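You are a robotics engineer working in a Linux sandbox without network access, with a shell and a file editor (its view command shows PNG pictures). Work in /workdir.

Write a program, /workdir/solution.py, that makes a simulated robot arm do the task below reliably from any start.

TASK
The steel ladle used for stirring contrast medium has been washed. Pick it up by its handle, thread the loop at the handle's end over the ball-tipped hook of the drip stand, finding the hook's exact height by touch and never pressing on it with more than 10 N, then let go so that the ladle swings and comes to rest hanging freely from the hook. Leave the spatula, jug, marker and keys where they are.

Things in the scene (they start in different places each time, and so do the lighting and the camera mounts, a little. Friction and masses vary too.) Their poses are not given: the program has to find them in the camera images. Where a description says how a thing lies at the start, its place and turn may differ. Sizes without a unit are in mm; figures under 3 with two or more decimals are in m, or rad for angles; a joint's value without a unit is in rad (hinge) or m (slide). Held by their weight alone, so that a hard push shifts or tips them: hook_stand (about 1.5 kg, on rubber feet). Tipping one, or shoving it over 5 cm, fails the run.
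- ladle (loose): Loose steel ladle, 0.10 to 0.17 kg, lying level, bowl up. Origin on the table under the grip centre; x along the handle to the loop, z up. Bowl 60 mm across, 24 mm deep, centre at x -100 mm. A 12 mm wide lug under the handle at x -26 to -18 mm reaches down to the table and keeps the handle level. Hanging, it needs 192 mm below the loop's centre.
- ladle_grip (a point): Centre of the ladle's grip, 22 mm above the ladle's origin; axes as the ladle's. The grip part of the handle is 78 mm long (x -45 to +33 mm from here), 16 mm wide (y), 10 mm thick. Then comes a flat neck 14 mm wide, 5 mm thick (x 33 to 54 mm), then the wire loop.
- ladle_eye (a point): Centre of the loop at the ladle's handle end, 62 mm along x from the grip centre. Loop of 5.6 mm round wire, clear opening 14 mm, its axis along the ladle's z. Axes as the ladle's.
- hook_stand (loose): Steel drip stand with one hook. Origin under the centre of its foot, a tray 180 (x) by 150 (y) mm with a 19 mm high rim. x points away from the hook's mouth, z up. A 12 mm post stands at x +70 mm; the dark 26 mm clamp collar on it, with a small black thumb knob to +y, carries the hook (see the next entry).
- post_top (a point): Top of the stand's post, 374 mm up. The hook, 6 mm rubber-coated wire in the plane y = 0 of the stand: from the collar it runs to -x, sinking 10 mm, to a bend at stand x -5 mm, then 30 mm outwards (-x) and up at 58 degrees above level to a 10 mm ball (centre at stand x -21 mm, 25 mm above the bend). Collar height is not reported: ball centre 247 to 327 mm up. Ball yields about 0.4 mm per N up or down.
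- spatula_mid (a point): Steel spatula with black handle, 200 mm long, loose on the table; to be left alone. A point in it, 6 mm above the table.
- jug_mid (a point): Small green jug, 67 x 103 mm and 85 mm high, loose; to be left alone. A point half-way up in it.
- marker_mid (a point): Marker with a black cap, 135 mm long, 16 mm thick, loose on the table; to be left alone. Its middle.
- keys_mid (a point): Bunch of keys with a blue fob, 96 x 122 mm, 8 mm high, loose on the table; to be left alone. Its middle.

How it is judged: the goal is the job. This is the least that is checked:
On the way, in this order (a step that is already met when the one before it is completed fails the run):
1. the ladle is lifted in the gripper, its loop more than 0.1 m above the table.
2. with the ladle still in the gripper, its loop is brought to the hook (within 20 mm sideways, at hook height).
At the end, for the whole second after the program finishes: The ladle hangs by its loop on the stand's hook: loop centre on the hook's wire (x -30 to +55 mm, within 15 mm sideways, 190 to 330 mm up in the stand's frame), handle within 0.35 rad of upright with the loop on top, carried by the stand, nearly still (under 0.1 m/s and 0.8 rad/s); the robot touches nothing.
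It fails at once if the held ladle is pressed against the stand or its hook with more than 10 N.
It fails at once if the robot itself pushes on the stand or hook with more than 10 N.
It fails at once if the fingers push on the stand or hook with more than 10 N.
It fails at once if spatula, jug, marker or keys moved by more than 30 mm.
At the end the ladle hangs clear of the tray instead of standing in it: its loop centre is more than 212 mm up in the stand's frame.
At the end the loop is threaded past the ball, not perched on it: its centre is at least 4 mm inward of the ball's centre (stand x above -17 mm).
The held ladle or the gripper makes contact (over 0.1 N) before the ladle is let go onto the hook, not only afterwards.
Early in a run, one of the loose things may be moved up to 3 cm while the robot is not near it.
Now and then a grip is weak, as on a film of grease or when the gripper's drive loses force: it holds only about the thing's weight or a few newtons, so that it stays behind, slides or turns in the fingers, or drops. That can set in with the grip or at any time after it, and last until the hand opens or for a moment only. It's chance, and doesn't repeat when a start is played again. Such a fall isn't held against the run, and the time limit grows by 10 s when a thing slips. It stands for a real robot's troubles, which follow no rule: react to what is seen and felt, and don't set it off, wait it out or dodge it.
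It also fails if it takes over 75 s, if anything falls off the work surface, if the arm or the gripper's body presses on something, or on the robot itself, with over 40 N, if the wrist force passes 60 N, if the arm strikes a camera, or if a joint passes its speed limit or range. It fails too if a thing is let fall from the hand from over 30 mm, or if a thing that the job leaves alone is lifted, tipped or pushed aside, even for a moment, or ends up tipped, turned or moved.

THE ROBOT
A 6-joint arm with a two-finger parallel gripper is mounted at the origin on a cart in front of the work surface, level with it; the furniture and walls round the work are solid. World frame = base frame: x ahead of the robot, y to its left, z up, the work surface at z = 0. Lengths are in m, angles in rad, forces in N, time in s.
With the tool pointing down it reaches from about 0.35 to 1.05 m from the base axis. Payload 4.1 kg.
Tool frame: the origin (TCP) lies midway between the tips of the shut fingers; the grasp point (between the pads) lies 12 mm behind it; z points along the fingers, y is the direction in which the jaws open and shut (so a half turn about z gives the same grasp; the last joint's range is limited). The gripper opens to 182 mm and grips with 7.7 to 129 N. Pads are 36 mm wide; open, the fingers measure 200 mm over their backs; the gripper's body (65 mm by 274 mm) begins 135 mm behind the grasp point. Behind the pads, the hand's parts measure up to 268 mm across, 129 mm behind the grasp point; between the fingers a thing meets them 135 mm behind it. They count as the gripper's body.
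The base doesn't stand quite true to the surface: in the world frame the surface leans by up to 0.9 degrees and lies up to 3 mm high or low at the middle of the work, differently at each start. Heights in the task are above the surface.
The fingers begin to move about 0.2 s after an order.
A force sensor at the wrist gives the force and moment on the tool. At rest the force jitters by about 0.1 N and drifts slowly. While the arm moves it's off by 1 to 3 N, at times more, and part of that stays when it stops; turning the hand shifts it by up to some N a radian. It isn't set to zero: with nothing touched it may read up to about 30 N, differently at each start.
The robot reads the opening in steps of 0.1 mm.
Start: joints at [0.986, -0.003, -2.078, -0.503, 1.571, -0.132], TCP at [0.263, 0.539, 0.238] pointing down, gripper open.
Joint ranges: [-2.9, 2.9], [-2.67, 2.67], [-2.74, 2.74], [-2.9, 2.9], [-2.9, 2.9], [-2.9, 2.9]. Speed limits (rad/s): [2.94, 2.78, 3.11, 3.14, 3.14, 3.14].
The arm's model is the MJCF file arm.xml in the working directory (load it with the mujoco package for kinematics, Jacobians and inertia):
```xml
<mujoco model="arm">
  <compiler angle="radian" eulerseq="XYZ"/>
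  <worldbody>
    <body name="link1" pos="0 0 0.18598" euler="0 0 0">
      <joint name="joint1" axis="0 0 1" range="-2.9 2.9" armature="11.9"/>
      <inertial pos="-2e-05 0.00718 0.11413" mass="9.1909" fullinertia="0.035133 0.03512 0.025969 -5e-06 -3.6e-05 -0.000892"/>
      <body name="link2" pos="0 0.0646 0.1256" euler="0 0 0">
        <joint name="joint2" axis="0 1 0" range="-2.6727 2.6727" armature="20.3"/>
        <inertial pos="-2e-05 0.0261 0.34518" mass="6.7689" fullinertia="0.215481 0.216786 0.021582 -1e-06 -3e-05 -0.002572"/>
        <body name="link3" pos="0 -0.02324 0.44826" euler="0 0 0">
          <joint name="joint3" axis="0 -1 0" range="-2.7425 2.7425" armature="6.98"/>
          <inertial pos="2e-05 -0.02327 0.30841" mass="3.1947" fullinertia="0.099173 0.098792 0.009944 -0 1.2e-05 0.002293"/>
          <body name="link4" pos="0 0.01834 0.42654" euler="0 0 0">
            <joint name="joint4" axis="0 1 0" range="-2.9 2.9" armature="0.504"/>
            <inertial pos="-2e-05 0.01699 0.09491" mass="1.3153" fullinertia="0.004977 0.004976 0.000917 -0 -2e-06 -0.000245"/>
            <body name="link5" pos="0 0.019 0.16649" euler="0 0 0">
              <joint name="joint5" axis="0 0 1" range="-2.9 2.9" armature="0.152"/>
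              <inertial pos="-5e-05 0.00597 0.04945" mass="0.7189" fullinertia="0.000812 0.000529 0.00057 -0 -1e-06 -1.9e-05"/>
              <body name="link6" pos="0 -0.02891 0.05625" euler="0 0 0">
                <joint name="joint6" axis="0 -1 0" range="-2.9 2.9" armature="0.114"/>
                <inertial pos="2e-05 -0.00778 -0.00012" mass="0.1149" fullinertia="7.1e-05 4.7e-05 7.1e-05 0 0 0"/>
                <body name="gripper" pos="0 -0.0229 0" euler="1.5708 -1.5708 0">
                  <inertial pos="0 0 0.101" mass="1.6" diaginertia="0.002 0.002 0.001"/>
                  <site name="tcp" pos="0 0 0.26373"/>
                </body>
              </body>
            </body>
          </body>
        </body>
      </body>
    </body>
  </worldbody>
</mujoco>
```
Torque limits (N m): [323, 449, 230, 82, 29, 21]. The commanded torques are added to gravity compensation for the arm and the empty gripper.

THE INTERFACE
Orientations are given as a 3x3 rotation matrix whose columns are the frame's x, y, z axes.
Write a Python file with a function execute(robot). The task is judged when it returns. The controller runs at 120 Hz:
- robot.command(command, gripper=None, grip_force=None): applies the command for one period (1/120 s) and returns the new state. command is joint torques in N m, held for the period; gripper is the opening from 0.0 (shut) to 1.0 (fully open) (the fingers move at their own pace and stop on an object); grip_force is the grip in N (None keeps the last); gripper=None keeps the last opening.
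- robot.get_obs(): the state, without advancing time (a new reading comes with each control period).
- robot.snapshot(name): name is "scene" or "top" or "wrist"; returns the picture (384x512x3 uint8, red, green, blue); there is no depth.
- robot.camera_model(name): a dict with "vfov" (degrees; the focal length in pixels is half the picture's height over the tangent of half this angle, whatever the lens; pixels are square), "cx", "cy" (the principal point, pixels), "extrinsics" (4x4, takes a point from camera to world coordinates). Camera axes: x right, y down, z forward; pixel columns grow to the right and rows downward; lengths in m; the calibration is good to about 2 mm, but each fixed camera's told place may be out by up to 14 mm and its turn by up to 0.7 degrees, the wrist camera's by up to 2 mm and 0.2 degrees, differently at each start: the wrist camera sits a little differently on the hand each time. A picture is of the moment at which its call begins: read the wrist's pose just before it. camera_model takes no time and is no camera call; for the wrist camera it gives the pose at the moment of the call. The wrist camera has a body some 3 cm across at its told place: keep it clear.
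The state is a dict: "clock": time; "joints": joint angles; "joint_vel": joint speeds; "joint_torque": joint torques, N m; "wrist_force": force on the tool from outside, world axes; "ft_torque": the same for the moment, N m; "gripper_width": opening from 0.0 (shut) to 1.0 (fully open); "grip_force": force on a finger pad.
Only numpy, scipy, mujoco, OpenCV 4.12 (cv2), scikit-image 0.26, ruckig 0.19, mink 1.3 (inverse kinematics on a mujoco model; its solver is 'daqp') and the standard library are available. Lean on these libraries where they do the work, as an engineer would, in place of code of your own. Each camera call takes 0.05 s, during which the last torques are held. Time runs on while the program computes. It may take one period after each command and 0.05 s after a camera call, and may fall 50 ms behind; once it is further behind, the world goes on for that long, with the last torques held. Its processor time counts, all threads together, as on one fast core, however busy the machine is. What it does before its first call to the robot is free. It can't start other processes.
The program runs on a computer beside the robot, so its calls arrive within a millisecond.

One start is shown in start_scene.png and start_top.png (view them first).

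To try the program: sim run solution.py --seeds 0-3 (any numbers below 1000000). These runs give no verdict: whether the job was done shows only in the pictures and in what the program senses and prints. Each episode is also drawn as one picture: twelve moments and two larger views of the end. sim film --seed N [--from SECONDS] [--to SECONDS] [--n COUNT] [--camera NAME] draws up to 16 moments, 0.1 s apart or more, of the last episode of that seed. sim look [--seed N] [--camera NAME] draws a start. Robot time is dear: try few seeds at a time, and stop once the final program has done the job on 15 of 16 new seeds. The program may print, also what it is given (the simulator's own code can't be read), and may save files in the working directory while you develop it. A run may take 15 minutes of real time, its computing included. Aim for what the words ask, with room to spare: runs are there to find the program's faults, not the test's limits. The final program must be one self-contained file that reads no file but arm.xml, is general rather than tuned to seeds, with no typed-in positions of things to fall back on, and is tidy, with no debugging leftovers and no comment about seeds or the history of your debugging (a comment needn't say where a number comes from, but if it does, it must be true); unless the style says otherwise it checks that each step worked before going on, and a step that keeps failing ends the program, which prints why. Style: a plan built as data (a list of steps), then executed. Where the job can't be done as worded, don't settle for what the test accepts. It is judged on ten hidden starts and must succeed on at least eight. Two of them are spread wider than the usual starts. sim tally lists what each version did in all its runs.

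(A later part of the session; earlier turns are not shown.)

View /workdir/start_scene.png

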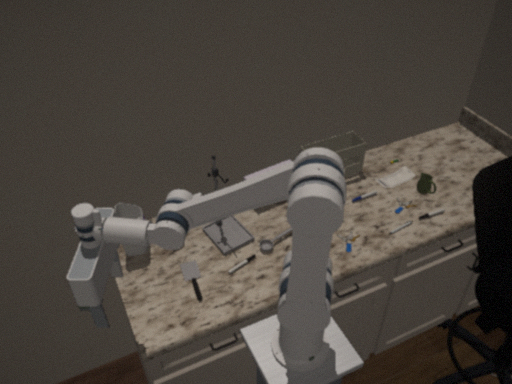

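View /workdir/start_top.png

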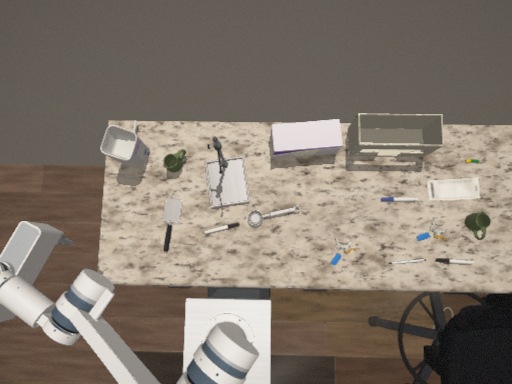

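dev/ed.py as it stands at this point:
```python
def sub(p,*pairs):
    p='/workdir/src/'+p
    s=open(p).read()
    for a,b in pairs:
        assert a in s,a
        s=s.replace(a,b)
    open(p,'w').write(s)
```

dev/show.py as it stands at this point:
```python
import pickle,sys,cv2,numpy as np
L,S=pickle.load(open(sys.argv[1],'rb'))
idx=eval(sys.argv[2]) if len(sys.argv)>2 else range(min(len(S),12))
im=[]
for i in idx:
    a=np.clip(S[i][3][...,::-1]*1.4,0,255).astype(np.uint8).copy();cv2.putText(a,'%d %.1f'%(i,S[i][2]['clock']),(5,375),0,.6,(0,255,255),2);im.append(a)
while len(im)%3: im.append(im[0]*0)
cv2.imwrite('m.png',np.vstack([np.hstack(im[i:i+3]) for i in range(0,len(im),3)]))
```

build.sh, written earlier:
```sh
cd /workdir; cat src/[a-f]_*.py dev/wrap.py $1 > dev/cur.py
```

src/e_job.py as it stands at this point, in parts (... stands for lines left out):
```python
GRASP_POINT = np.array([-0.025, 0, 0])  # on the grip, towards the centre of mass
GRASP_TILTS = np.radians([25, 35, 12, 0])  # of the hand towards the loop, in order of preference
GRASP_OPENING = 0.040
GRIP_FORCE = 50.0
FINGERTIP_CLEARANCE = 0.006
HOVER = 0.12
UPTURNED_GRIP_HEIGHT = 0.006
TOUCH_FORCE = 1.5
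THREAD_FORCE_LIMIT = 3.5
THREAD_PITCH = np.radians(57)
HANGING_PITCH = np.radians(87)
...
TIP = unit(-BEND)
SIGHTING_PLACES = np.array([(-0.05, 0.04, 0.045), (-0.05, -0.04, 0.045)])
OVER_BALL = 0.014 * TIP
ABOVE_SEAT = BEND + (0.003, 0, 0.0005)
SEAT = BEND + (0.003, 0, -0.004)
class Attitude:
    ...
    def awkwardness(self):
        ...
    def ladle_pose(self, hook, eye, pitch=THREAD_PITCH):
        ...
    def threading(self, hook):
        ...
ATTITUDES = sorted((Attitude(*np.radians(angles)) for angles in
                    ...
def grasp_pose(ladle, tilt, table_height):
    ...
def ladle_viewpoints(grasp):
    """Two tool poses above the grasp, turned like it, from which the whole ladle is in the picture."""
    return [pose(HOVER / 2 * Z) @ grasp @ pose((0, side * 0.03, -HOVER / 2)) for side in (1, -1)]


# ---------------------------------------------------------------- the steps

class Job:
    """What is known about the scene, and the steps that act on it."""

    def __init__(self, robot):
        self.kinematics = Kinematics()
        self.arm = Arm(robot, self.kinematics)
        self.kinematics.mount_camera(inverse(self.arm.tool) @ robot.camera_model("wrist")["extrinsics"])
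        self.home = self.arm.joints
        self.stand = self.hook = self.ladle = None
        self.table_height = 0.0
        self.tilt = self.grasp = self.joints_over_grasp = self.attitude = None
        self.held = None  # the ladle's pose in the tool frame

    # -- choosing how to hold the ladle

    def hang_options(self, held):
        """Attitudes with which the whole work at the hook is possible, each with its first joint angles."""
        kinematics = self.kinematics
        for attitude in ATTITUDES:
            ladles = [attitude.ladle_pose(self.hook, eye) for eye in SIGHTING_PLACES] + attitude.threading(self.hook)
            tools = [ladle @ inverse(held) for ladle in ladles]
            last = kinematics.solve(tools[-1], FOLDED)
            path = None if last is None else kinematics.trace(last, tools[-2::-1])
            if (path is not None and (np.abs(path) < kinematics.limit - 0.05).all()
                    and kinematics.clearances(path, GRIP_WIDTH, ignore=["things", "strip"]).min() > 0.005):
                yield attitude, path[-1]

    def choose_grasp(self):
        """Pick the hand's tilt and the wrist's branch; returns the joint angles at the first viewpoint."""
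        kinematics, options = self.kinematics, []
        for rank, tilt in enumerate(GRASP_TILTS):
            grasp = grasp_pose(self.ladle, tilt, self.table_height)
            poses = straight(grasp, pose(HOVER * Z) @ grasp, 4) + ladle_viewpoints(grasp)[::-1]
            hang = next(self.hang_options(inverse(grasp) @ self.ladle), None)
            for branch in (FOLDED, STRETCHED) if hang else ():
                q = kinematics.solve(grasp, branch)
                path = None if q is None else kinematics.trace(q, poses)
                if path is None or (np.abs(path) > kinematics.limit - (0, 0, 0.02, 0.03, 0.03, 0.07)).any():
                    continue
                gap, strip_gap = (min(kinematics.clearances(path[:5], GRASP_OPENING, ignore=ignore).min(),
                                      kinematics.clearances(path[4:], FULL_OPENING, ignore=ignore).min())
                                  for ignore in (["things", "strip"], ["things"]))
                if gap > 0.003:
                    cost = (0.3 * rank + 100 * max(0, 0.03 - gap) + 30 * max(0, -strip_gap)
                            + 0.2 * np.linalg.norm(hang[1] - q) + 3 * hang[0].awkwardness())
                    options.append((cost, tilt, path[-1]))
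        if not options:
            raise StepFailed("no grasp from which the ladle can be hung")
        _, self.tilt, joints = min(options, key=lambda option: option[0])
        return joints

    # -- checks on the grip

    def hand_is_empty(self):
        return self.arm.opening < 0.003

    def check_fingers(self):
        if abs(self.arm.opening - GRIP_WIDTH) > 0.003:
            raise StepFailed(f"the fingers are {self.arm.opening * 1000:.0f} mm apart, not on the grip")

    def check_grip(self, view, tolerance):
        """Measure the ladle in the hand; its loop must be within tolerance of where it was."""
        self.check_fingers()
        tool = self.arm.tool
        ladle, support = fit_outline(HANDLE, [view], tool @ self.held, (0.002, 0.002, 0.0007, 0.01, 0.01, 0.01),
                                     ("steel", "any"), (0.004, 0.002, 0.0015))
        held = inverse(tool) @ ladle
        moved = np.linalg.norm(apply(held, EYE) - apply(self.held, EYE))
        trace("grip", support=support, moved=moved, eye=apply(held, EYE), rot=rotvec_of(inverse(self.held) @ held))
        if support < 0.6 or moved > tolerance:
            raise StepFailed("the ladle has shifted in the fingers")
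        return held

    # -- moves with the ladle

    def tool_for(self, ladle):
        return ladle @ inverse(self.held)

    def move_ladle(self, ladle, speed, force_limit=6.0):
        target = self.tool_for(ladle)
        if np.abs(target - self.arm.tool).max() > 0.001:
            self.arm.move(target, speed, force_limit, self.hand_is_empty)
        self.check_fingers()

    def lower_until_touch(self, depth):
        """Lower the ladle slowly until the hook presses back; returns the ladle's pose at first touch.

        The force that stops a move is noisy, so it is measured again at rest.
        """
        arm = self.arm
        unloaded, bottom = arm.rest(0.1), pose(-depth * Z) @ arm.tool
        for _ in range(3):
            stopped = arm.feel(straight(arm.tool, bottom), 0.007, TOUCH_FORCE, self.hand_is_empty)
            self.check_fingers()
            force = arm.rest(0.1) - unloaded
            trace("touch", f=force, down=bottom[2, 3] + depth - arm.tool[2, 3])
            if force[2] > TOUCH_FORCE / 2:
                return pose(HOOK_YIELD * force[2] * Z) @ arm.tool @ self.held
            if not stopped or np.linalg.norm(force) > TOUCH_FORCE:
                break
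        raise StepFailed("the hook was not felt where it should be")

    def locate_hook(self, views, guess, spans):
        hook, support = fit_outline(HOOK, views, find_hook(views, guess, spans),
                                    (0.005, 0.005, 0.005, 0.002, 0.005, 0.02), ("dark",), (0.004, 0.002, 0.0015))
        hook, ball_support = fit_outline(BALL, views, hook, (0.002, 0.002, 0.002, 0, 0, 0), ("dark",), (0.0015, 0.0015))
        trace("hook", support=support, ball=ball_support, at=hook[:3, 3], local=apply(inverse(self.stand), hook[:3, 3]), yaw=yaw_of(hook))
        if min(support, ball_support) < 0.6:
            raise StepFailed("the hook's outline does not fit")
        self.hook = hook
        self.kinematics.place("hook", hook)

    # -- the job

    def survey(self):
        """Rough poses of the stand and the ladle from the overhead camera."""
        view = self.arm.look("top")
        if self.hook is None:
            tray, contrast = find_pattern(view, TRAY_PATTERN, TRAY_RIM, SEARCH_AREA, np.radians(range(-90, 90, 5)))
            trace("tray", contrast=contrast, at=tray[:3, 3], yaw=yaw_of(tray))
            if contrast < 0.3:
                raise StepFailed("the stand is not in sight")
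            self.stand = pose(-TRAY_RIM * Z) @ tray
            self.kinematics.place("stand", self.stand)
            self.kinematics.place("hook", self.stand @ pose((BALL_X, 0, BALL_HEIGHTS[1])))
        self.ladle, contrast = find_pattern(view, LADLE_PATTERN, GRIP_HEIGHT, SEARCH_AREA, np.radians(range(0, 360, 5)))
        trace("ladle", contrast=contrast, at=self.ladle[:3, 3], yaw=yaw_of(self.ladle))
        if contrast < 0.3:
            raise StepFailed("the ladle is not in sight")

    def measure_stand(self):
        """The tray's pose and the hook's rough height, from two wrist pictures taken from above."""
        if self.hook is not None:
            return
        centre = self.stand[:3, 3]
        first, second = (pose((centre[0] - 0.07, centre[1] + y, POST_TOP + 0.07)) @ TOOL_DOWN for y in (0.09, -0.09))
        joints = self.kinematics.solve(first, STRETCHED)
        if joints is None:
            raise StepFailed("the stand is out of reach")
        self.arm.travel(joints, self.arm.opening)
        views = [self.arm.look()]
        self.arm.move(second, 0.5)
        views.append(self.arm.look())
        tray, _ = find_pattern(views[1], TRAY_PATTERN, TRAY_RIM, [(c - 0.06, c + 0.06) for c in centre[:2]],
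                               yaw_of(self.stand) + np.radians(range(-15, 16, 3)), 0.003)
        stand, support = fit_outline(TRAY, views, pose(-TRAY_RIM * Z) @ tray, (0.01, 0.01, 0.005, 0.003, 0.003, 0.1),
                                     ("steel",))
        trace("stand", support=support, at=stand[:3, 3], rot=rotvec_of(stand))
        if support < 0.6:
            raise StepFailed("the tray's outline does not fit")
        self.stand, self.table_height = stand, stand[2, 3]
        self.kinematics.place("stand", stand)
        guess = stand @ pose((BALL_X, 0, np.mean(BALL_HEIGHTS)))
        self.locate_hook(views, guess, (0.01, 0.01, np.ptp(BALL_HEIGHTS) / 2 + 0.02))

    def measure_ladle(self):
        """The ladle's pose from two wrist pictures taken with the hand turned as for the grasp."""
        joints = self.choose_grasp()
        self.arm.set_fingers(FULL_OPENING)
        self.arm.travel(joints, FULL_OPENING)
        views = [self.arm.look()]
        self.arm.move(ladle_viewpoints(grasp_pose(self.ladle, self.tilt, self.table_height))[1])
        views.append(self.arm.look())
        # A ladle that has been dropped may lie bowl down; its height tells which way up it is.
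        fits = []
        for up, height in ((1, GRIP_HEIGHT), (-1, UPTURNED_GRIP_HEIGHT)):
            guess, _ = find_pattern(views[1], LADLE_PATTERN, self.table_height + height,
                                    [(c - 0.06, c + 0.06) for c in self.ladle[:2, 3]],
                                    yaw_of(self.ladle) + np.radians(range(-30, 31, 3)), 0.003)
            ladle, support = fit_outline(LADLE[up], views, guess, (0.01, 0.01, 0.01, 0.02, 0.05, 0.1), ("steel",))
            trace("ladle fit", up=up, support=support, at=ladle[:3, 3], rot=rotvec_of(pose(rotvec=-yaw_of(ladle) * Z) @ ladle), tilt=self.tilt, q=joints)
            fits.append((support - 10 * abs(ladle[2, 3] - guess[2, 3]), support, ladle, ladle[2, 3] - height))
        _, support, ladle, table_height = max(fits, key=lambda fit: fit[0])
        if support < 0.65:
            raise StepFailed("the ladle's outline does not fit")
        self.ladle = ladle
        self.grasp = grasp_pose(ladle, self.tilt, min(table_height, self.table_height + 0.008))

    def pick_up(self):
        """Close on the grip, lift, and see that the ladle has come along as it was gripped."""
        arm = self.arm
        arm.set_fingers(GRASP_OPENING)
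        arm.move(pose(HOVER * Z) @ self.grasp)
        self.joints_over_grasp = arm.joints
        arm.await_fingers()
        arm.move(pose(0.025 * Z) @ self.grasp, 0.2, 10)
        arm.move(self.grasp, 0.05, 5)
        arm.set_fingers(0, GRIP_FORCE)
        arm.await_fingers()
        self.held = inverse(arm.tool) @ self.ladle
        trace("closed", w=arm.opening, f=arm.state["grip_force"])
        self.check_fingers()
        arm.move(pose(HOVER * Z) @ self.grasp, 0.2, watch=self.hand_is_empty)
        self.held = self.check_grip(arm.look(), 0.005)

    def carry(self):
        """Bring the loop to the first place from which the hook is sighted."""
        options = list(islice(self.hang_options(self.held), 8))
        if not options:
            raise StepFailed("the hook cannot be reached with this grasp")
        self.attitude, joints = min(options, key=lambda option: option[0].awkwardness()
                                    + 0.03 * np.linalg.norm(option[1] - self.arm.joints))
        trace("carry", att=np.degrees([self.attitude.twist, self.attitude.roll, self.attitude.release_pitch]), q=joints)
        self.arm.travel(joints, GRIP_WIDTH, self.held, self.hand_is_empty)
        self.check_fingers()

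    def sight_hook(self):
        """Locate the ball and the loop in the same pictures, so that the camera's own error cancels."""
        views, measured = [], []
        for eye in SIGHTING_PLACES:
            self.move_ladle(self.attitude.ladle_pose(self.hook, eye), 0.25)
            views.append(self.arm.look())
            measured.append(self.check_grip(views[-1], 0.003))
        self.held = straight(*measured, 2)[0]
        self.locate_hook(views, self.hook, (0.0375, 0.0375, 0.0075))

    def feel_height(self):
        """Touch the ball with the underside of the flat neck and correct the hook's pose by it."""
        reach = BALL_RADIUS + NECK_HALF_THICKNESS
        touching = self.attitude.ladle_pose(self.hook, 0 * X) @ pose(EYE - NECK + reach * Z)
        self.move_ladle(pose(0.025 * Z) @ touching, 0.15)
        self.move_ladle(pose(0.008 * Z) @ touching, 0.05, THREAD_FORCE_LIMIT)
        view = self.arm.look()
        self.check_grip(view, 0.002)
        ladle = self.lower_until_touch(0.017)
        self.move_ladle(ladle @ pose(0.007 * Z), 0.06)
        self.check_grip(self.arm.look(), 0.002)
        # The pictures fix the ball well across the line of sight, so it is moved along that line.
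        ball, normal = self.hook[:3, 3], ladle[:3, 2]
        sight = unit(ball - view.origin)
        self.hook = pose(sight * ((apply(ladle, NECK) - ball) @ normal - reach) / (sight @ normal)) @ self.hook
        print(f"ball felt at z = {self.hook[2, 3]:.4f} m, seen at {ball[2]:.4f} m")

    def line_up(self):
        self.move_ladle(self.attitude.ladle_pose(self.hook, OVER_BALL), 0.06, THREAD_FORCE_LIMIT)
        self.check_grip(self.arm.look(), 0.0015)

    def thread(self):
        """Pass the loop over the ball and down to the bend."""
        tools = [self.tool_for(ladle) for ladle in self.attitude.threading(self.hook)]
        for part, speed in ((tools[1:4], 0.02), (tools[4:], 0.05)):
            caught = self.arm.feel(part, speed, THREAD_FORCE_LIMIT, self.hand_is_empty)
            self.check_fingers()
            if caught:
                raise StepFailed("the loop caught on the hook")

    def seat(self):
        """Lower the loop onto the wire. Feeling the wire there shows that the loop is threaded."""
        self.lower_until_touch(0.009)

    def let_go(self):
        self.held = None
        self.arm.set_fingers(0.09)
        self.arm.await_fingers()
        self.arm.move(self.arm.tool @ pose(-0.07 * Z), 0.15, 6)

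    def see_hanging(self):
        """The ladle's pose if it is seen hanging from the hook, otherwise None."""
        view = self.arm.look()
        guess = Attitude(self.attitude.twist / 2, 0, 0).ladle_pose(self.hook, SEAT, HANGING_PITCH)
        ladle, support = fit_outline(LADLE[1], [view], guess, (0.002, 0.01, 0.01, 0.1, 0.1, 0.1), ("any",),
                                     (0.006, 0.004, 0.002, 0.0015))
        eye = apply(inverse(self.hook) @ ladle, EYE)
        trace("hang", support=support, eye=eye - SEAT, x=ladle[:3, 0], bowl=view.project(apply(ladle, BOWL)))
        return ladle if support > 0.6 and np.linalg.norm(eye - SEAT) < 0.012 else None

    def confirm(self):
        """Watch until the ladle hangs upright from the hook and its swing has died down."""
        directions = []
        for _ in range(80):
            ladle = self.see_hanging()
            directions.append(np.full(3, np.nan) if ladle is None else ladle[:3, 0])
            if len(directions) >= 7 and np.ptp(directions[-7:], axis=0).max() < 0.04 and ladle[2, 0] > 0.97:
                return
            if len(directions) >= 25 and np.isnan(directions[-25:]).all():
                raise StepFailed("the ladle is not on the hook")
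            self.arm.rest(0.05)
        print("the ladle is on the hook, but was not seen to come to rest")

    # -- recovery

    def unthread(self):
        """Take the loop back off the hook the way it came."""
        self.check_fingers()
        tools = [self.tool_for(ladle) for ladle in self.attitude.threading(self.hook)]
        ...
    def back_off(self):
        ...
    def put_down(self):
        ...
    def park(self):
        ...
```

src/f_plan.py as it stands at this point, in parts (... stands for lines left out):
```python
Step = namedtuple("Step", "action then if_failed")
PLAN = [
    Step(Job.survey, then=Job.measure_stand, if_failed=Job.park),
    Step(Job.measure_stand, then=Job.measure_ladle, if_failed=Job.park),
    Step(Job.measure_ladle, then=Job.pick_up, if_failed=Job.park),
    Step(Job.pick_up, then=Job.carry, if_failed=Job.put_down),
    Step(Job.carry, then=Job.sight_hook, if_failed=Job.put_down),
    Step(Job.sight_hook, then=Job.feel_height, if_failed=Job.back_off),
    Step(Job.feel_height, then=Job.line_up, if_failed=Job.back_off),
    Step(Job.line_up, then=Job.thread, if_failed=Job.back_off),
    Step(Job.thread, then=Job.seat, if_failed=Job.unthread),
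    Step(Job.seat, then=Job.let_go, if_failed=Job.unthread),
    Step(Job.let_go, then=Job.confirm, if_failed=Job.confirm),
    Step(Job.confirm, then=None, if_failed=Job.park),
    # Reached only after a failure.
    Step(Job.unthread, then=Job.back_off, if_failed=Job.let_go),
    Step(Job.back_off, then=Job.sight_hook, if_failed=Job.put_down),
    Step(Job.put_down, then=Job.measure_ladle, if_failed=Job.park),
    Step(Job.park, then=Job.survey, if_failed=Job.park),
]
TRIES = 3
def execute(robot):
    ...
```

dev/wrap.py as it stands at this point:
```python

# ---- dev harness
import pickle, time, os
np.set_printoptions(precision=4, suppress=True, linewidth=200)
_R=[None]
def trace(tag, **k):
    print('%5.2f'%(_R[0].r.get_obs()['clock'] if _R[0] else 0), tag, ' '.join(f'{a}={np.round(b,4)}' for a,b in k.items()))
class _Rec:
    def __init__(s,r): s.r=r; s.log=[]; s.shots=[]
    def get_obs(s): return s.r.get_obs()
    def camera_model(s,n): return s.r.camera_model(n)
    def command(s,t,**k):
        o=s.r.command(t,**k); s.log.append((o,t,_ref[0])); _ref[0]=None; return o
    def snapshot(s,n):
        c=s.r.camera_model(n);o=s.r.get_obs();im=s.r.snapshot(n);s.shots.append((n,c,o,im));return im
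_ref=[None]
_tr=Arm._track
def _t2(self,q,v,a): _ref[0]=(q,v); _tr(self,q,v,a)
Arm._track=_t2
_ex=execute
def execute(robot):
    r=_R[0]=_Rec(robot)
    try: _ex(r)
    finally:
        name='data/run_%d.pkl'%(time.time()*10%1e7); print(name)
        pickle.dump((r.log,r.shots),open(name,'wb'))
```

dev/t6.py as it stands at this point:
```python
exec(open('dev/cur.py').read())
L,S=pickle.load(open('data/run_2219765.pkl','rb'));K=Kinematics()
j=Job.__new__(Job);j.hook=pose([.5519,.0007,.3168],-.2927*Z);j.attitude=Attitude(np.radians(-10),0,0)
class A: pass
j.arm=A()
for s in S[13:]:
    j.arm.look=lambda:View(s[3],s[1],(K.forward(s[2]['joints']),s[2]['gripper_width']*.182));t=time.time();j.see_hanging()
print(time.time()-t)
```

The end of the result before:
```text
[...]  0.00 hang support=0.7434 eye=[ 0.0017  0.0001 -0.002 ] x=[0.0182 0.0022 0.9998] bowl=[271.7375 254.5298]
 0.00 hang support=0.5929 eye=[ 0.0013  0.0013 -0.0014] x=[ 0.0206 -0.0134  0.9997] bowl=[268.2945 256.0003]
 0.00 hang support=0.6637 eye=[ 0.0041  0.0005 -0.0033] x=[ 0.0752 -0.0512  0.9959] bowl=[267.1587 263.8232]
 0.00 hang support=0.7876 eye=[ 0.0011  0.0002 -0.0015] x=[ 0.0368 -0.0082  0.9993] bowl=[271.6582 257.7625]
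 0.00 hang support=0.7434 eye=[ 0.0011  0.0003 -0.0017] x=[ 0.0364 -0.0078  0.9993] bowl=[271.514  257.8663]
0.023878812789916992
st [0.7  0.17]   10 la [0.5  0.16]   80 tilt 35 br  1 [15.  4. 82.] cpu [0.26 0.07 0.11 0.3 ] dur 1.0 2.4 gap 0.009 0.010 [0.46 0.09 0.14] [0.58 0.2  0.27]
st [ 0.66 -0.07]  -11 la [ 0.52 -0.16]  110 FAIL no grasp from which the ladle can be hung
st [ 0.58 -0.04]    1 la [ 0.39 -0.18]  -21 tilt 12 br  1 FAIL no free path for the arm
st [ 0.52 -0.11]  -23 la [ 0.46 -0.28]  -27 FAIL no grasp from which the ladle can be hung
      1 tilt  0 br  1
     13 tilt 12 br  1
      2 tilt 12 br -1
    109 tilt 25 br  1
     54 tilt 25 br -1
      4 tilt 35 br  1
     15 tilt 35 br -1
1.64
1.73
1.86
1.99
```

```bash
cd /workdir; python - <<'E'
import sys;sys.path.insert(0,'/workdir/dev')
from ed import sub
s=open('src/e_job.py').read()
i=s.index("    def see_hanging");k=s.index("    # -- recovery")
s=s[:i]+'''    def hanging_pose(self):
        return Attitude(self.attitude.twist / 2, 0, 0).ladle_pose(self.hook, SEAT, HANGING_PITCH)

    def await_rest(self):
        """Watch the bowl's place until, over a whole swing, hardly any of it changes."""
        place = apply(self.hanging_pose(), BOWL + grid(*[np.linspace(-0.035, 0.035, 12)] * 3))
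        seen = []
        for _ in range(100):
            view = self.arm.look()
            seen.append(view.sample(view.light, view.project(place)))
            trace("rest", c=np.mean(np.ptp(seen[-7:], axis=0) > 0.15))
            if len(seen) >= 7 and np.mean(np.ptp(seen[-7:], axis=0) > 0.15) < 0.00:
                return
            self.arm.rest(0.07)
        raise StepFailed("the ladle is still swinging")

    def confirm(self):
        """See that the ladle hangs upright with its loop at the hook's bend."""
        view = self.arm.look()
        ladle, support = fit_outline(HANDLE, [view], self.hanging_pose(), (0.002, 0.005, 0.003, 0.1, 0.05, 0.05),
                                     ("any",), (0.005, 0.003, 0.002, 0.0015))
        eye = apply(inverse(self.hook) @ ladle, EYE)
        trace("hang", support=support, eye=eye - SEAT, x=ladle[:3, 0])
        if support < 0.55 or np.linalg.norm(eye - SEAT) > 0.012 or ladle[2, 0] < 0.97:
            raise StepFailed("the ladle is not seen hanging from the hook")

'''+s[k:]
open('src/e_job.py','w').write(s)
sub('f_plan.py',('''    Step(Job.let_go, then=Job.confirm, if_failed=Job.confirm),
''','''    Step(Job.let_go, then=Job.await_rest, if_failed=Job.await_rest),
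    Step(Job.await_rest, then=Job.confirm, if_failed=Job.confirm),
'''))
s=open('dev/wrap.py').read()
s=s.replace("def trace(tag, **k):\n","def trace(tag, **k):\n    if tag=='rest': print('%.2f'%k['c'],end=' '); return\n")
open('dev/wrap.py','w').write(s)
E
sh dev/build.sh; cat > dev/t7.py <<'E'
exec(open('dev/cur.py').read())
K=Kinematics();K.mount_camera(pose([.0815,-.0095,-.244]))
def worst(q):
    K.clearances([q],.18,ignore=['things']);c=K.data.contact
    r=[(round(float(d),3),K.model.geom(g[0]).name,K.model.geom(g[1]).name) for d,g in zip(c.dist,c.geom) if not any(K.model.geom(x).name[:5] in('ladle','thing') for x in g)]
    return min(r) if r else None
for st,la in [((.66,-.07,-11),(.52,-.16,110)),((.52,-.11,-23),(.46,-.28,-27))]:
 j=Job.__new__(Job);j.kinematics=K;j.stand=pose([*st[:2],0],np.radians(st[2])*Z);K.place('stand',j.stand);j.hook=j.stand@pose([BALL_X,0,.29]);K.place('hook',j.hook)
 l=pose([*la[:2],.022],np.radians(la[2])*Z)
 for tl in GRASP_TILTS:
    g=grasp_pose(l,tl,0);print(np.degrees(tl),next(j.hang_options(inverse(g)@l),None) is not None)
    for br in(1,-1):
        for T in [g]+ladle_viewpoints(g):
            q=K.solve(T,br);print('   ',br,q,None if q is None else worst(q))
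E
python dev/t7.py; sim run dev/cur.py --seeds 1-3
```

```text
25.0 True
    1 [-0.2909  0.6577 -2.4985 -1.857   1.225  -2.2585] (-0.003, 'stand.1', 'hand.0')
    1 [-0.2136  0.2345 -2.4752 -1.3828  1.2053 -2.1788] (-0.034, 'stand.1', 'hand.0')
    1 [-0.2854  0.1726 -2.6048 -1.4763  1.2235 -2.2529] (0.022, 'stand.1', 'hand.0')
    -1 [-0.2909  0.875  -1.2923  2.2736 -1.225   0.8831] (-0.02, 'link4.0', 'stand.0')
    -1 [-0.2136  0.7921 -1.1599  2.5166 -1.2053  0.9628] (-0.034, 'stand.1', 'hand.0')
    -1 [-0.2854  0.6656 -1.3691  2.408  -1.2235  0.8887] (0.022, 'stand.1', 'hand.0')
35.0 True
    1 [-0.2108  0.8204 -2.4952 -2.1009  1.0633 -2.2239] (0.036, 'stand.1', 'hand.0')
    1 [-0.1159  0.3657 -2.523  -1.6221  1.0325 -2.1203] (-0.087, 'link3.1', 'hand.0')
    1 [-0.1794  0.3514 -2.6551 -1.7751  1.0526 -2.19  ] (0.026, 'stand.1', 'hand.0')
    -1 [-0.2108  0.837  -1.3873  2.132  -1.0633  0.9176] (-0.027, 'link4.0', 'stand.0')
    -1 [-0.1159  0.7585 -1.2642  2.3854 -1.0325  1.0213] (0.0, 'stand.1', 'hand.0')
    -1 [-0.1794  0.6295 -1.4719  2.2717 -1.0526  0.9516] (0.026, 'stand.1', 'hand.0')
12.000000000000002 True
    1 [-0.3916  0.496  -2.4517 -1.5194  1.4167 -2.3225] (-0.003, 'stand.1', 'hand.0')
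    1 [-0.3363  0.1481 -2.3731 -1.0841  1.4091 -2.267 ] (-0.025, 'stand.1', 'hand.0')
    1 [-0.4144  0.0565 -2.4929 -1.1246  1.42   -2.3453] (0.022, 'stand.1', 'hand.0')
    -1 [-0.3916  0.9657 -1.1361  2.4681 -1.4167  0.8191] (-0.003, 'stand.1', 'hand.0')
    -1 [-0.3363  0.8898 -0.9821  2.7068 -1.4091  0.8746] (-0.025, 'stand.1', 'hand.0')
    -1 [-0.4144  0.7658 -1.2015  2.5992 -1.42    0.7963] (0.022, 'stand.1', 'hand.0')
0.0 True
    1 [-0.4753  0.4065 -2.3658 -1.2015  1.5708 -2.3951] (0.012, 'strip.0', 'hand.0')
    1 [-0.437   0.1388 -2.2456 -0.8136  1.5708 -2.3569] (0.003, 'stand.1', 'hand.0')
    1 [-0.5167  0.0429 -2.3549 -0.827   1.5708 -2.4365] (0.036, 'stand.1', 'hand.0')
    -1 [-0.4753  1.0876 -0.9561  2.6687 -1.5708  0.7465] (0.012, 'strip.0', 'hand.0')
    -1 None None
    -1 [-0.5167  0.9028 -1.0117  2.7979 -1.5708  0.7051] (0.011, 'link5.0', 'link3.1')
25.0 True
    1 [-0.6576  0.3872 -2.0842 -0.4709  1.4924 -0.1693] (0.022, 'stand.0', 'hand.0')
    1 [-0.6948  0.2466 -1.9222 -0.1712  1.4769 -0.2032] None
    1 [-0.6057  0.2388 -1.9288 -0.164   1.5141 -0.122 ] (-0.008, 'stand.0', 'hand.0')
    -1 None None
    -1 None None
    -1 None None
35.0 True
    1 [-0.6452  0.4755 -1.905  -0.206   1.4714 -0.143 ] (0.022, 'stand.0', 'hand.0')
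    1 [-0.6779  0.3859 -1.7187  0.067   1.4528 -0.1701] None
    1 [-0.5955  0.3795 -1.7247  0.0738  1.4997 -0.1019] (-0.005, 'stand.0', 'hand.0')
    -1 None None
    -1 None None
    -1 None None
12.000000000000002 True
    1 [-0.6787  0.3271 -2.3023 -0.8536  1.5279 -0.2031] (0.022, 'stand.0', 'hand.0')
    1 [-0.7243  0.0952 -2.1773 -0.4987  1.5187 -0.2477] None
    1 [-0.6237  0.0853 -2.1856 -0.493   1.5392 -0.1492] (-0.008, 'stand.0', 'hand.0')
    -1 None None
    -1 None None
    -1 None None
0.0 True
    1 [-0.7043  0.3542 -2.4794 -1.2628  1.5708 -0.2331] (0.021, 'stand.1', 'hand.0')
    1 [-0.7612 -0.0007 -2.3999 -0.8284  1.5708 -0.29  ] None
    1 [-0.6463 -0.0114 -2.4105 -0.8283  1.5708 -0.1751] (-0.009, 'stand.1', 'hand.0')
    -1 None None
    -1 [-0.7612  0.855  -1.1009  2.7566 -1.5708  2.8516] (0.011, 'link5.0', 'link3.1')
    -1 None None
seed 1: stopped at 36.68 s: the program stopped with an error, or used up its computing time (36.68 s, 0.91 s of it while the program computed)
  peaks (forces smoothed over 0.04 s; joint_speed as a share of its limit): {'wrist_N': 5.14, 'joint_speed': 0.59}
  printed:
    Traceback (most recent call last):
      File "/workdir/dev/cur.py", line 1107, in execute
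        pickle.dump((r.log,r.shots),open(name,'wb'))
        ~~~~~~~~~~~^^^^^^^^^^^^^^^^^^^^^^^^^^^^^^^^^
    OSError: [Errno 27] File too large
     0.00 survey 
     0.12 tray contrast=0.925599992275238 at=[0.51  0.092 0.019] yaw=0.2618
     0.25 ladle contrast=0.9501000046730042 at=[ 0.418 -0.292  0.022] yaw=0.6981
     0.25 measure_stand 
     2.35 stand support=0.9219 at=[0.5189 0.0713 0.0002] rot=[0.0001 0.0006 0.2703]
     2.43 hook support=0.9556 ball=1.0 at=[0.5025 0.0658 0.2727] local=[-0.0174 -0.0008  0.2725] yaw=0.2706
     2.43 measure_ladle 
     4.38 ladle fit up=1 support=0.9513 at=[ 0.4269 -0.3138  0.0235] rot=[-0.0129  0.0139  0.0001] tilt=0.4363 q=[-0.5442  0.142  -2.2359 -0.6578  1.1592 -1.2112]
     4.45 ladle fit up=-1 support=0.8496 at=[ 0.4274 -0.3136  0.0215] rot=[-0.0039 -0.036  -0.0001] tilt=0.4363 q=[-0.5442  0.142  -2.2359 -0.6578  1.1592 -1.2112]
     4.45 pick_up 
     7.67 closed w=0.0157 f=49.9922
     8.71 grip support=0.9394 moved=0.0011 eye=[ 0.08   -0.0012 -0.0466] rot=[-0.0113  0.0018  0.0003]
     8.71 carry 
     8.71 carry att=[ 0.  0. 82.] q=[-0.2031  0.0575 -1.8684  2.282  -1.8248  2.7262]
    12.41 sight_hook 
    12.46 grip support=0.8788 moved=0.0008 eye=[ 0.08   -0.0012 -0.0474] rot=[ 0.0005 -0.0022 -0.    ]
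    13.29 grip support=0.697 moved=0.0029 eye=[ 0.0799 -0.0013 -0.0495] rot=[0.0232 0.0002 0.0436]
    13.36 hook support=0.6556 ball=0.6739 at=[0.5032 0.0656 0.2707] local=[-0.0168 -0.0012  0.2706] yaw=0.2724
    13.36 feel_height 
    14.96 grip support=0.8485 moved=0.0006 eye=[ 0.08   -0.0012 -0.0479] rot=[-0.0042  0.005  -0.0222]
    16.15 touch f=[-2.0655 -0.4225  2.2989] down=0.0046
    16.69 grip support=0.8939 moved=0.0004 eye=[ 0.08   -0.0013 -0.0481] rot=[-0.0043  0.0032 -0.02  ]
    ball felt at z = 0.2732 m, seen at 0.2707 m
    16.69 line_up 
    17.34 grip support=0.8333 moved=0.0005 eye=[ 0.0799 -0.0012 -0.0479] rot=[-0.0003  0.0026 -0.0241]
    17.34 thread 
    21.91 seat 
    23.26 touch f=[-0.0246  0.2481  2.9197] down=0.0057
    23.26 let_go 
    24.96 await_rest 
    0.00 0.11 0.24 0.32 0.33 0.33 0.34 0.30 0.29 0.29 0.26 0.24 0.24 0.23 0.19 0.19 0.19 0.16 0.14 0.14 0.11 0.08 0.08 0.06 0.01 0.01 0.00 0.00 0.00 0.00 0.00 0.00 0.00 0.00 0.00 0.00 0.00 0.00 0.00 0.00 0.00 0.00 0.00 0.00 0.00 0.00 0.00 0.00 0.00 0.00 0.00 0.00 0.00 0.00 0.00 0.00 0.00 0.00 0.00 0.00 0.00 0.00 0.00 0.00 0.00 0.00 0.00 0.00 0.00 0.00 0.00 0.00 0.00 0.00 0.00 0.00 0.00 0.00 0.00 0.00 0.00 0.00 0.00 0.00 0.00 0.00 0.00 0.00 0.00 0.00 0.00 0.00 0.00 0.00 0.00 0.00 0.00 0.00 0.00 0.00 await_rest failed: the ladle is still swinging
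    36.62 confirm 
    36.67 hang support=0.814 eye=[ 0.0012  0.     -0.0015] x=[0.0933 0.0238 0.9953]
    the ladle hangs on the hook
    data/run_2222817.pkl
seed 2: stopped at 57.10 s: the program stopped with an error, or used up its computing time (57.1 s, 2.21 s of it while the program computed)
  peaks (forces smoothed over 0.04 s; joint_speed as a share of its limit): {'wrist_N': 4.89, 'joint_speed': 0.7}
  printed:
    Traceback (most recent call last):
      File "/workdir/dev/cur.py", line 1107, in execute
        pickle.dump((r.log,r.shots),open(name,'wb'))
        ~~~~~~~~~~~^^^^^^^^^^^^^^^^^^^^^^^^^^^^^^^^^
    OSError: [Errno 27] File too large
     0.00 survey 
     0.15 tray contrast=0.9072999954223633 at=[0.65  0.064 0.019] yaw=-0.2618
     0.24 ladle contrast=0.8467000126838684 at=[ 0.534 -0.164  0.022] yaw=2.1817
     0.24 measure_stand 
     2.35 stand support=0.9375 at=[0.646  0.0841 0.0022] rot=[-0.0001 -0.0003 -0.2457]
     2.41 hook support=1.0 ball=1.0 at=[0.6252 0.0869 0.2973] local=[-0.0208 -0.0024  0.2951] yaw=-0.2469
     2.41 measure_ladle 
     5.55 ladle fit up=1 support=0.9602 at=[ 0.5255 -0.1685  0.0215] rot=[-0.0209 -0.0073 -0.0001] tilt=0.6109 q=[-0.1667  0.6302 -1.4006  2.2249 -1.1497  0.694 ]
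     5.62 ladle fit up=-1 support=0.8805 at=[ 0.5249 -0.1675  0.0194] rot=[-0.0184 -0.0641 -0.0006] tilt=0.6109 q=[-0.1667  0.6302 -1.4006  2.2249 -1.1497  0.694 ]
     5.62 pick_up 
     8.87 closed w=0.0157 f=49.9689
     9.88 grip support=0.9692 moved=0.0013 eye=[ 0.0737  0.0009 -0.0592] rot=[-0.0016 -0.0046 -0.0028]
     9.88 carry 
     9.88 carry att=[-5.  0. 82.] q=[ 0.2505  0.6075 -1.0954  2.6914 -1.3661 -2.5931]
    12.54 sight_hook 
    12.59 grip support=0.9538 moved=0.0009 eye=[ 0.0736  0.0008 -0.06  ] rot=[ 0.0037 -0.0071  0.0008]
    13.34 grip support=0.9231 moved=0.0007 eye=[ 0.0738  0.0007 -0.0598] rot=[-0.0008 -0.0012 -0.0003]
    13.42 hook support=0.95 ball=0.913 at=[0.6252 0.0875 0.2963] local=[-0.0209 -0.0018  0.2942] yaw=-0.2425
    13.42 feel_height 
    15.02 grip support=0.7846 moved=0.0015 eye=[ 0.0737  0.001  -0.0585] rot=[-0.0068  0.0103 -0.0033]
    16.56 touch f=[-0.417   0.2997  2.3105] down=0.0068
    17.10 grip support=0.7538 moved=0.0005 eye=[ 0.0738  0.0011 -0.0596] rot=[-0.0052  0.0003 -0.0079]
    ball felt at z = 0.2979 m, seen at 0.2963 m
    17.10 line_up 
    17.73 grip support=0.7231 moved=0.0002 eye=[ 0.0735  0.0008 -0.06  ] rot=[ 0.0082 -0.0011 -0.0015]
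    17.73 thread 
    22.32 seat 
    23.68 touch f=[-0.1594 -0.354   3.0377] down=0.0057
    23.68 let_go 
    25.32 await_rest 
    0.00 0.12 0.33 0.56 0.62 0.62 0.63 0.63 0.59 0.60 0.60 0.55 0.56 0.55 0.48 0.48 0.48 0.46 0.43 0.43 0.44 0.37 0.37 0.37 0.30 0.29 0.29 0.22 0.17 0.16 0.14 0.07 0.06 0.04 0.02 0.02 0.01 0.00 0.00 0.00 0.00 0.00 0.00 0.00 0.00 0.00 0.00 0.00 0.00 0.00 0.00 0.00 0.00 0.00 0.00 0.00 0.00 0.00 0.00 0.00 0.00 0.00 0.00 0.00 0.00 0.00 0.00 0.00 0.00 0.00 0.00 0.00 0.00 0.00 0.00 0.00 0.00 0.00 0.00 0.00 0.00 0.00 0.00 0.00 0.00 0.00 0.00 0.00 0.00 0.00 0.00 0.00 0.00 0.00 0.00 0.00 0.00 0.00 0.00 0.00 await_rest failed: the ladle is still swinging
    36.98 confirm 
    37.03 hang support=0.5698 eye=[-0.0129  0.003   0.0128] x=[ 0.0696 -0.0529  0.9962]
    confirm failed: the ladle is not seen hanging from the hook
    37.03 park 
    40.47 survey 
    40.61 ladle contrast=0.5706999897956848 at=[0.49  0.236 0.022] yaw=-2.8798
    40.61 measure_stand 
    40.61 measure_ladle 
    43.59 ladle fit up=1 support=0.0796 at=[0.4599 0.2705 0.0143] rot=[ 0.0011  0.0725 -0.    ] tilt=0.4363 q=[ 0.3888  0.5544 -1.4599  2.2648 -1.5173  0.1152]
    43.67 ladle fit up=-1 support=0.0487 at=[0.4612 0.2724 0.0065] rot=[-0.0138  0.1662  0.0012] tilt=0.4363 q=[ 0.3888  0.5544 -1.4599  2.2648 -1.5173  0.1152]
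    measure_ladle failed: the ladle's outline does not fit
    43.67 park 
    46.88 survey 
    47.07 ladle contrast=0.5730999708175659 at=[0.49  0.236 0.022] yaw=-2.8798
    47.07 measure_stand 
    47.07 measure_ladle 
    50.15 ladle fit up=1 support=0.0575 at=[0.4639 0.2699 0.0234] rot=[ 0.0014 -0.0373  0.    ] tilt=0.4363 q=[ 0.3888  0.5544 -1.4599  2.2648 -1.5173  0.1152]
    50.21 ladle fit up=-1 support=0.0619 at=[0.4583 0.2716 0.0129] rot=[-0.0172  0.1015  0.0009] tilt=0.4363 q=[ 0.3888  0.5544 -1.4599  2.2648 -1.5173  0.1152]
    measure_ladle failed: the ladle's outline does not fit
    50.21 park 
    53.81 survey 
    53.98 ladle contrast=0.5753999948501587 at=[0.49  0.236 0.022] yaw=-2.8798
    53.98 measure_stand 
    53.98 measure_ladle 
    57.04 ladle fit up=1 support=0.0752 at=[0.463  0.2789 0.0261] rot=[ 0.0096 -0.0435  0.0002] tilt=0.4363 q=[ 0.3888  0.5544 -1.4599  2.2648 -1.5173  0.1152]
    57.10 ladle fit up=-1 support=0.0575 at=[0.4552 0.2702 0.0123] rot=[-0.0076  0.0954  0.0004] tilt=0.4363 q=[ 0.3888  0.5544 -1.4599  2.2648 -1.5173  0.1152]
    measure_ladle failed: the ladle's outline does not fit
    giving up: measure_ladle failed 3 times
    data/run_2223047.pkl
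seed 3: stopped at 36.86 s: the program stopped with an error, or used up its computing time (36.86 s, 0.99 s of it while the program computed)
  peaks (forces smoothed over 0.04 s; joint_speed as a share of its limit): {'wrist_N': 4.81, 'joint_speed': 0.7}
  printed:
    Traceback (most recent call last):
      File "/workdir/dev/cur.py", line 1107, in execute
        pickle.dump((r.log,r.shots),open(name,'wb'))
        ~~~~~~~~~~~^^^^^^^^^^^^^^^^^^^^^^^^^^^^^^^^^
    OSError: [Errno 27] File too large
     0.00 survey 
     0.12 tray contrast=0.8561999797821045 at=[ 0.578 -0.056  0.019] yaw=0.0873
     0.25 ladle contrast=0.7929999828338623 at=[0.378 0.24  0.022] yaw=-0.9599
     0.25 measure_stand 
     2.52 stand support=0.9219 at=[ 0.579  -0.0413 -0.0006] rot=[ 0.0003 -0.001   0.0495]
     2.60 hook support=1.0 ball=1.0 at=[ 0.5549 -0.0439  0.2546] local=[-0.024  -0.0013  0.2552] yaw=0.052
     2.60 measure_ladle 
     4.75 ladle fit up=1 support=0.9779 at=[0.3606 0.2536 0.0192] rot=[ 0.0077 -0.0023  0.    ] tilt=0.4363 q=[ 0.0896 -0.2205 -2.524  -0.5045  1.946   1.0061]
     4.81 ladle fit up=-1 support=0.8805 at=[0.361  0.2529 0.0174] rot=[-0.0067 -0.0543 -0.0002] tilt=0.4363 q=[ 0.0896 -0.2205 -2.524  -0.5045  1.946   1.0061]
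     4.81 pick_up 
     8.13 closed w=0.0157 f=50.0001
     9.28 grip support=0.9545 moved=0.0009 eye=[ 0.0801  0.0002 -0.0473] rot=[-0.0047 -0.0029 -0.0035]
     9.28 carry 
     9.28 carry att=[ 5.  0. 82.] q=[-0.3917  0.198  -1.7601  2.2626 -1.8449  2.6739]
    12.50 sight_hook 
    12.55 grip support=0.9394 moved=0.0007 eye=[ 0.0801  0.0002 -0.048 ] rot=[-0.0007 -0.0038  0.0041]
    13.34 grip support=0.9091 moved=0.0005 eye=[ 0.0801  0.0003 -0.0478] rot=[-0.0092 -0.0019  0.0017]
    13.41 hook support=0.7333 ball=0.6957 at=[ 0.5555 -0.044   0.2531] local=[-0.0234 -0.0015  0.2537] yaw=0.0517
    13.41 feel_height 
    14.99 grip support=0.9242 moved=0.0005 eye=[ 0.08    0.0002 -0.0484] rot=[-0.005  -0.003   0.0014]
    16.41 touch f=[-0.9496 -0.1883  2.5948] down=0.0061
    16.95 grip support=0.9394 moved=0.0005 eye=[ 0.08    0.0002 -0.0484] rot=[-0.0039 -0.0037  0.0008]
    ball felt at z = 0.2547 m, seen at 0.2531 m
    16.95 line_up 
    17.59 grip support=0.9545 moved=0.0007 eye=[ 0.0801  0.0002 -0.0485] rot=[-0.0026 -0.0037  0.0008]
    17.59 thread 
    22.18 seat 
    23.47 touch f=[0.3285 0.318  3.0406] down=0.0052
    23.47 let_go 
    25.14 await_rest 
    0.00 0.12 0.36 0.47 0.48 0.49 0.49 0.47 0.46 0.45 0.45 0.43 0.43 0.43 0.38 0.39 0.39 0.35 0.34 0.34 0.31 0.28 0.28 0.28 0.22 0.22 0.22 0.17 0.15 0.15 0.11 0.05 0.04 0.03 0.01 0.00 0.00 0.00 0.00 0.00 0.00 0.00 0.00 0.00 0.00 0.00 0.00 0.00 0.00 0.00 0.00 0.00 0.00 0.00 0.00 0.00 0.00 0.00 0.00 0.00 0.00 0.00 0.00 0.00 0.00 0.00 0.00 0.00 0.00 0.00 0.00 0.00 0.00 0.00 0.00 0.00 0.00 0.00 0.00 0.00 0.00 0.00 0.00 0.00 0.00 0.00 0.00 0.00 0.00 0.00 0.00 0.00 0.00 0.00 0.00 0.00 0.00 0.00 0.00 0.00 await_rest failed: the ladle is still swinging
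    36.81 confirm 
    36.86 hang support=0.7674 eye=[ 0.0019 -0.0002 -0.0009] x=[0.0619 0.006  0.9981]
    the ladle hangs on the hook
    data/run_2222792.pkl
seed 1 drawn, picture: /workdir/pics/film_6_1.png
seed 2 drawn, picture: /workdir/pics/film_6_2.png
seed 3 drawn, picture: /workdir/pics/film_6_3.png
3 run
```

```bash
cd /workdir; ls -la data; python -c "
import cv2,numpy as np
cv2.imwrite('m.png',np.vstack([cv2.imread(f'pics/film_6_{i}.png')[675:] for i in (1,2,3)]))"
```

View /workdir/m.png

```text
total 222428
drwxr-xr-x 2 agent agent     4096 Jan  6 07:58 .
drwxr-xr-x 6 agent agent     4096 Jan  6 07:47 ..
-rw-r--r-- 1 agent agent  4528761 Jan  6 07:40 p1.pkl
-rw-r--r-- 1 agent agent 16566635 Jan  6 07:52 run_2219765.pkl
-rw-r--r-- 1 agent agent  5330033 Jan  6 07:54 run_2220762.pkl
-rw-r--r-- 1 agent agent 67108864 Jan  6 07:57 run_2222792.pkl
-rw-r--r-- 1 agent agent 67108864 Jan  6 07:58 run_2222817.pkl
-rw-r--r-- 1 agent agent 67108864 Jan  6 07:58 run_2223047.pkl
```

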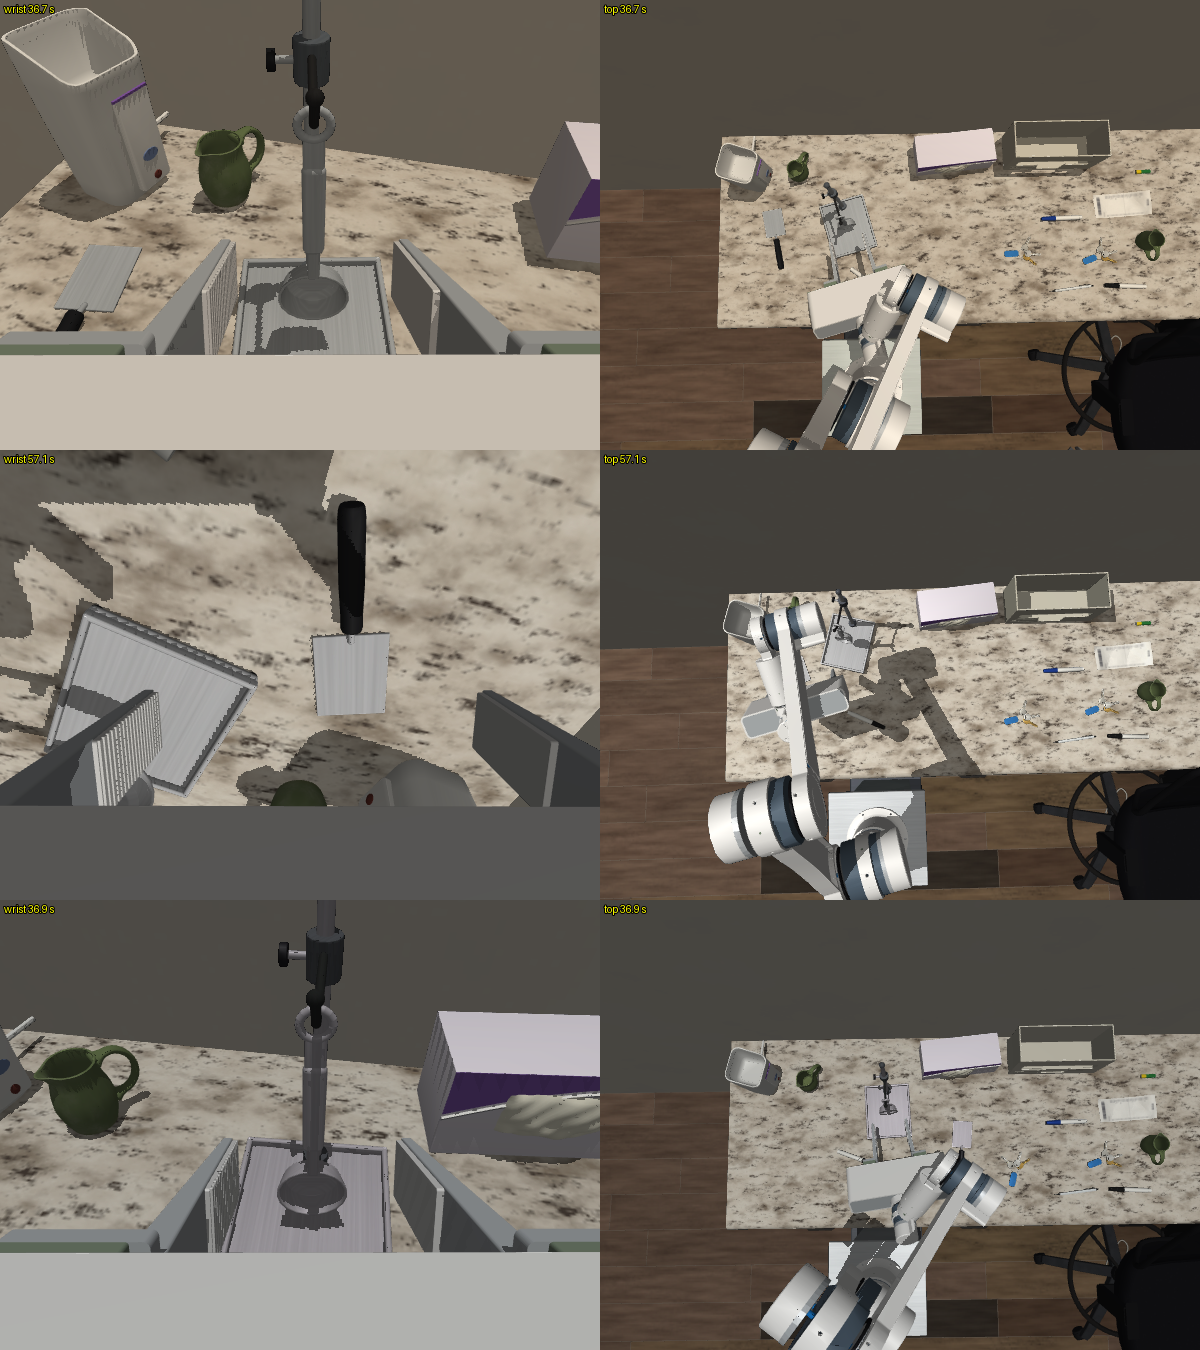

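```bash
cd /workdir; cat > dev/rec.py <<'E'
import pickle,sys,numpy as np
for f in sys.argv[1:]:
    u=pickle._Unpickler(open(f,'rb'))
    try:u.load()
    except Exception as e:pass
    items=[x for st in u.metastack+[u.stack] for x in st]
    log=[x for x in items if isinstance(x,list) and len(x)>500][0]
    sh=[x for x in items if isinstance(x,tuple) and len(x)==4 and isinstance(x[0],str)]
    sh=sh[:11]+sh[70:71];print(len(sh));pickle.dump((log,sh),open(f,'wb'))
E
python dev/rec.py data/run_2222817.pkl data/run_2223047.pkl data/run_2222792.pkl
for f in 2222817 2223047 2222792; do python dev/show.py data/run_$f.pkl "[6,7,11]"; cp m.png /tmp/$f.png; done; python -c "
import cv2,numpy as np
cv2.imwrite('m.png',np.vstack([cv2.imread(f'/tmp/{i}.png') for i in (2222817,2223047,2222792)]))"
```

View /workdir/m.png

```text
12
12
12
```

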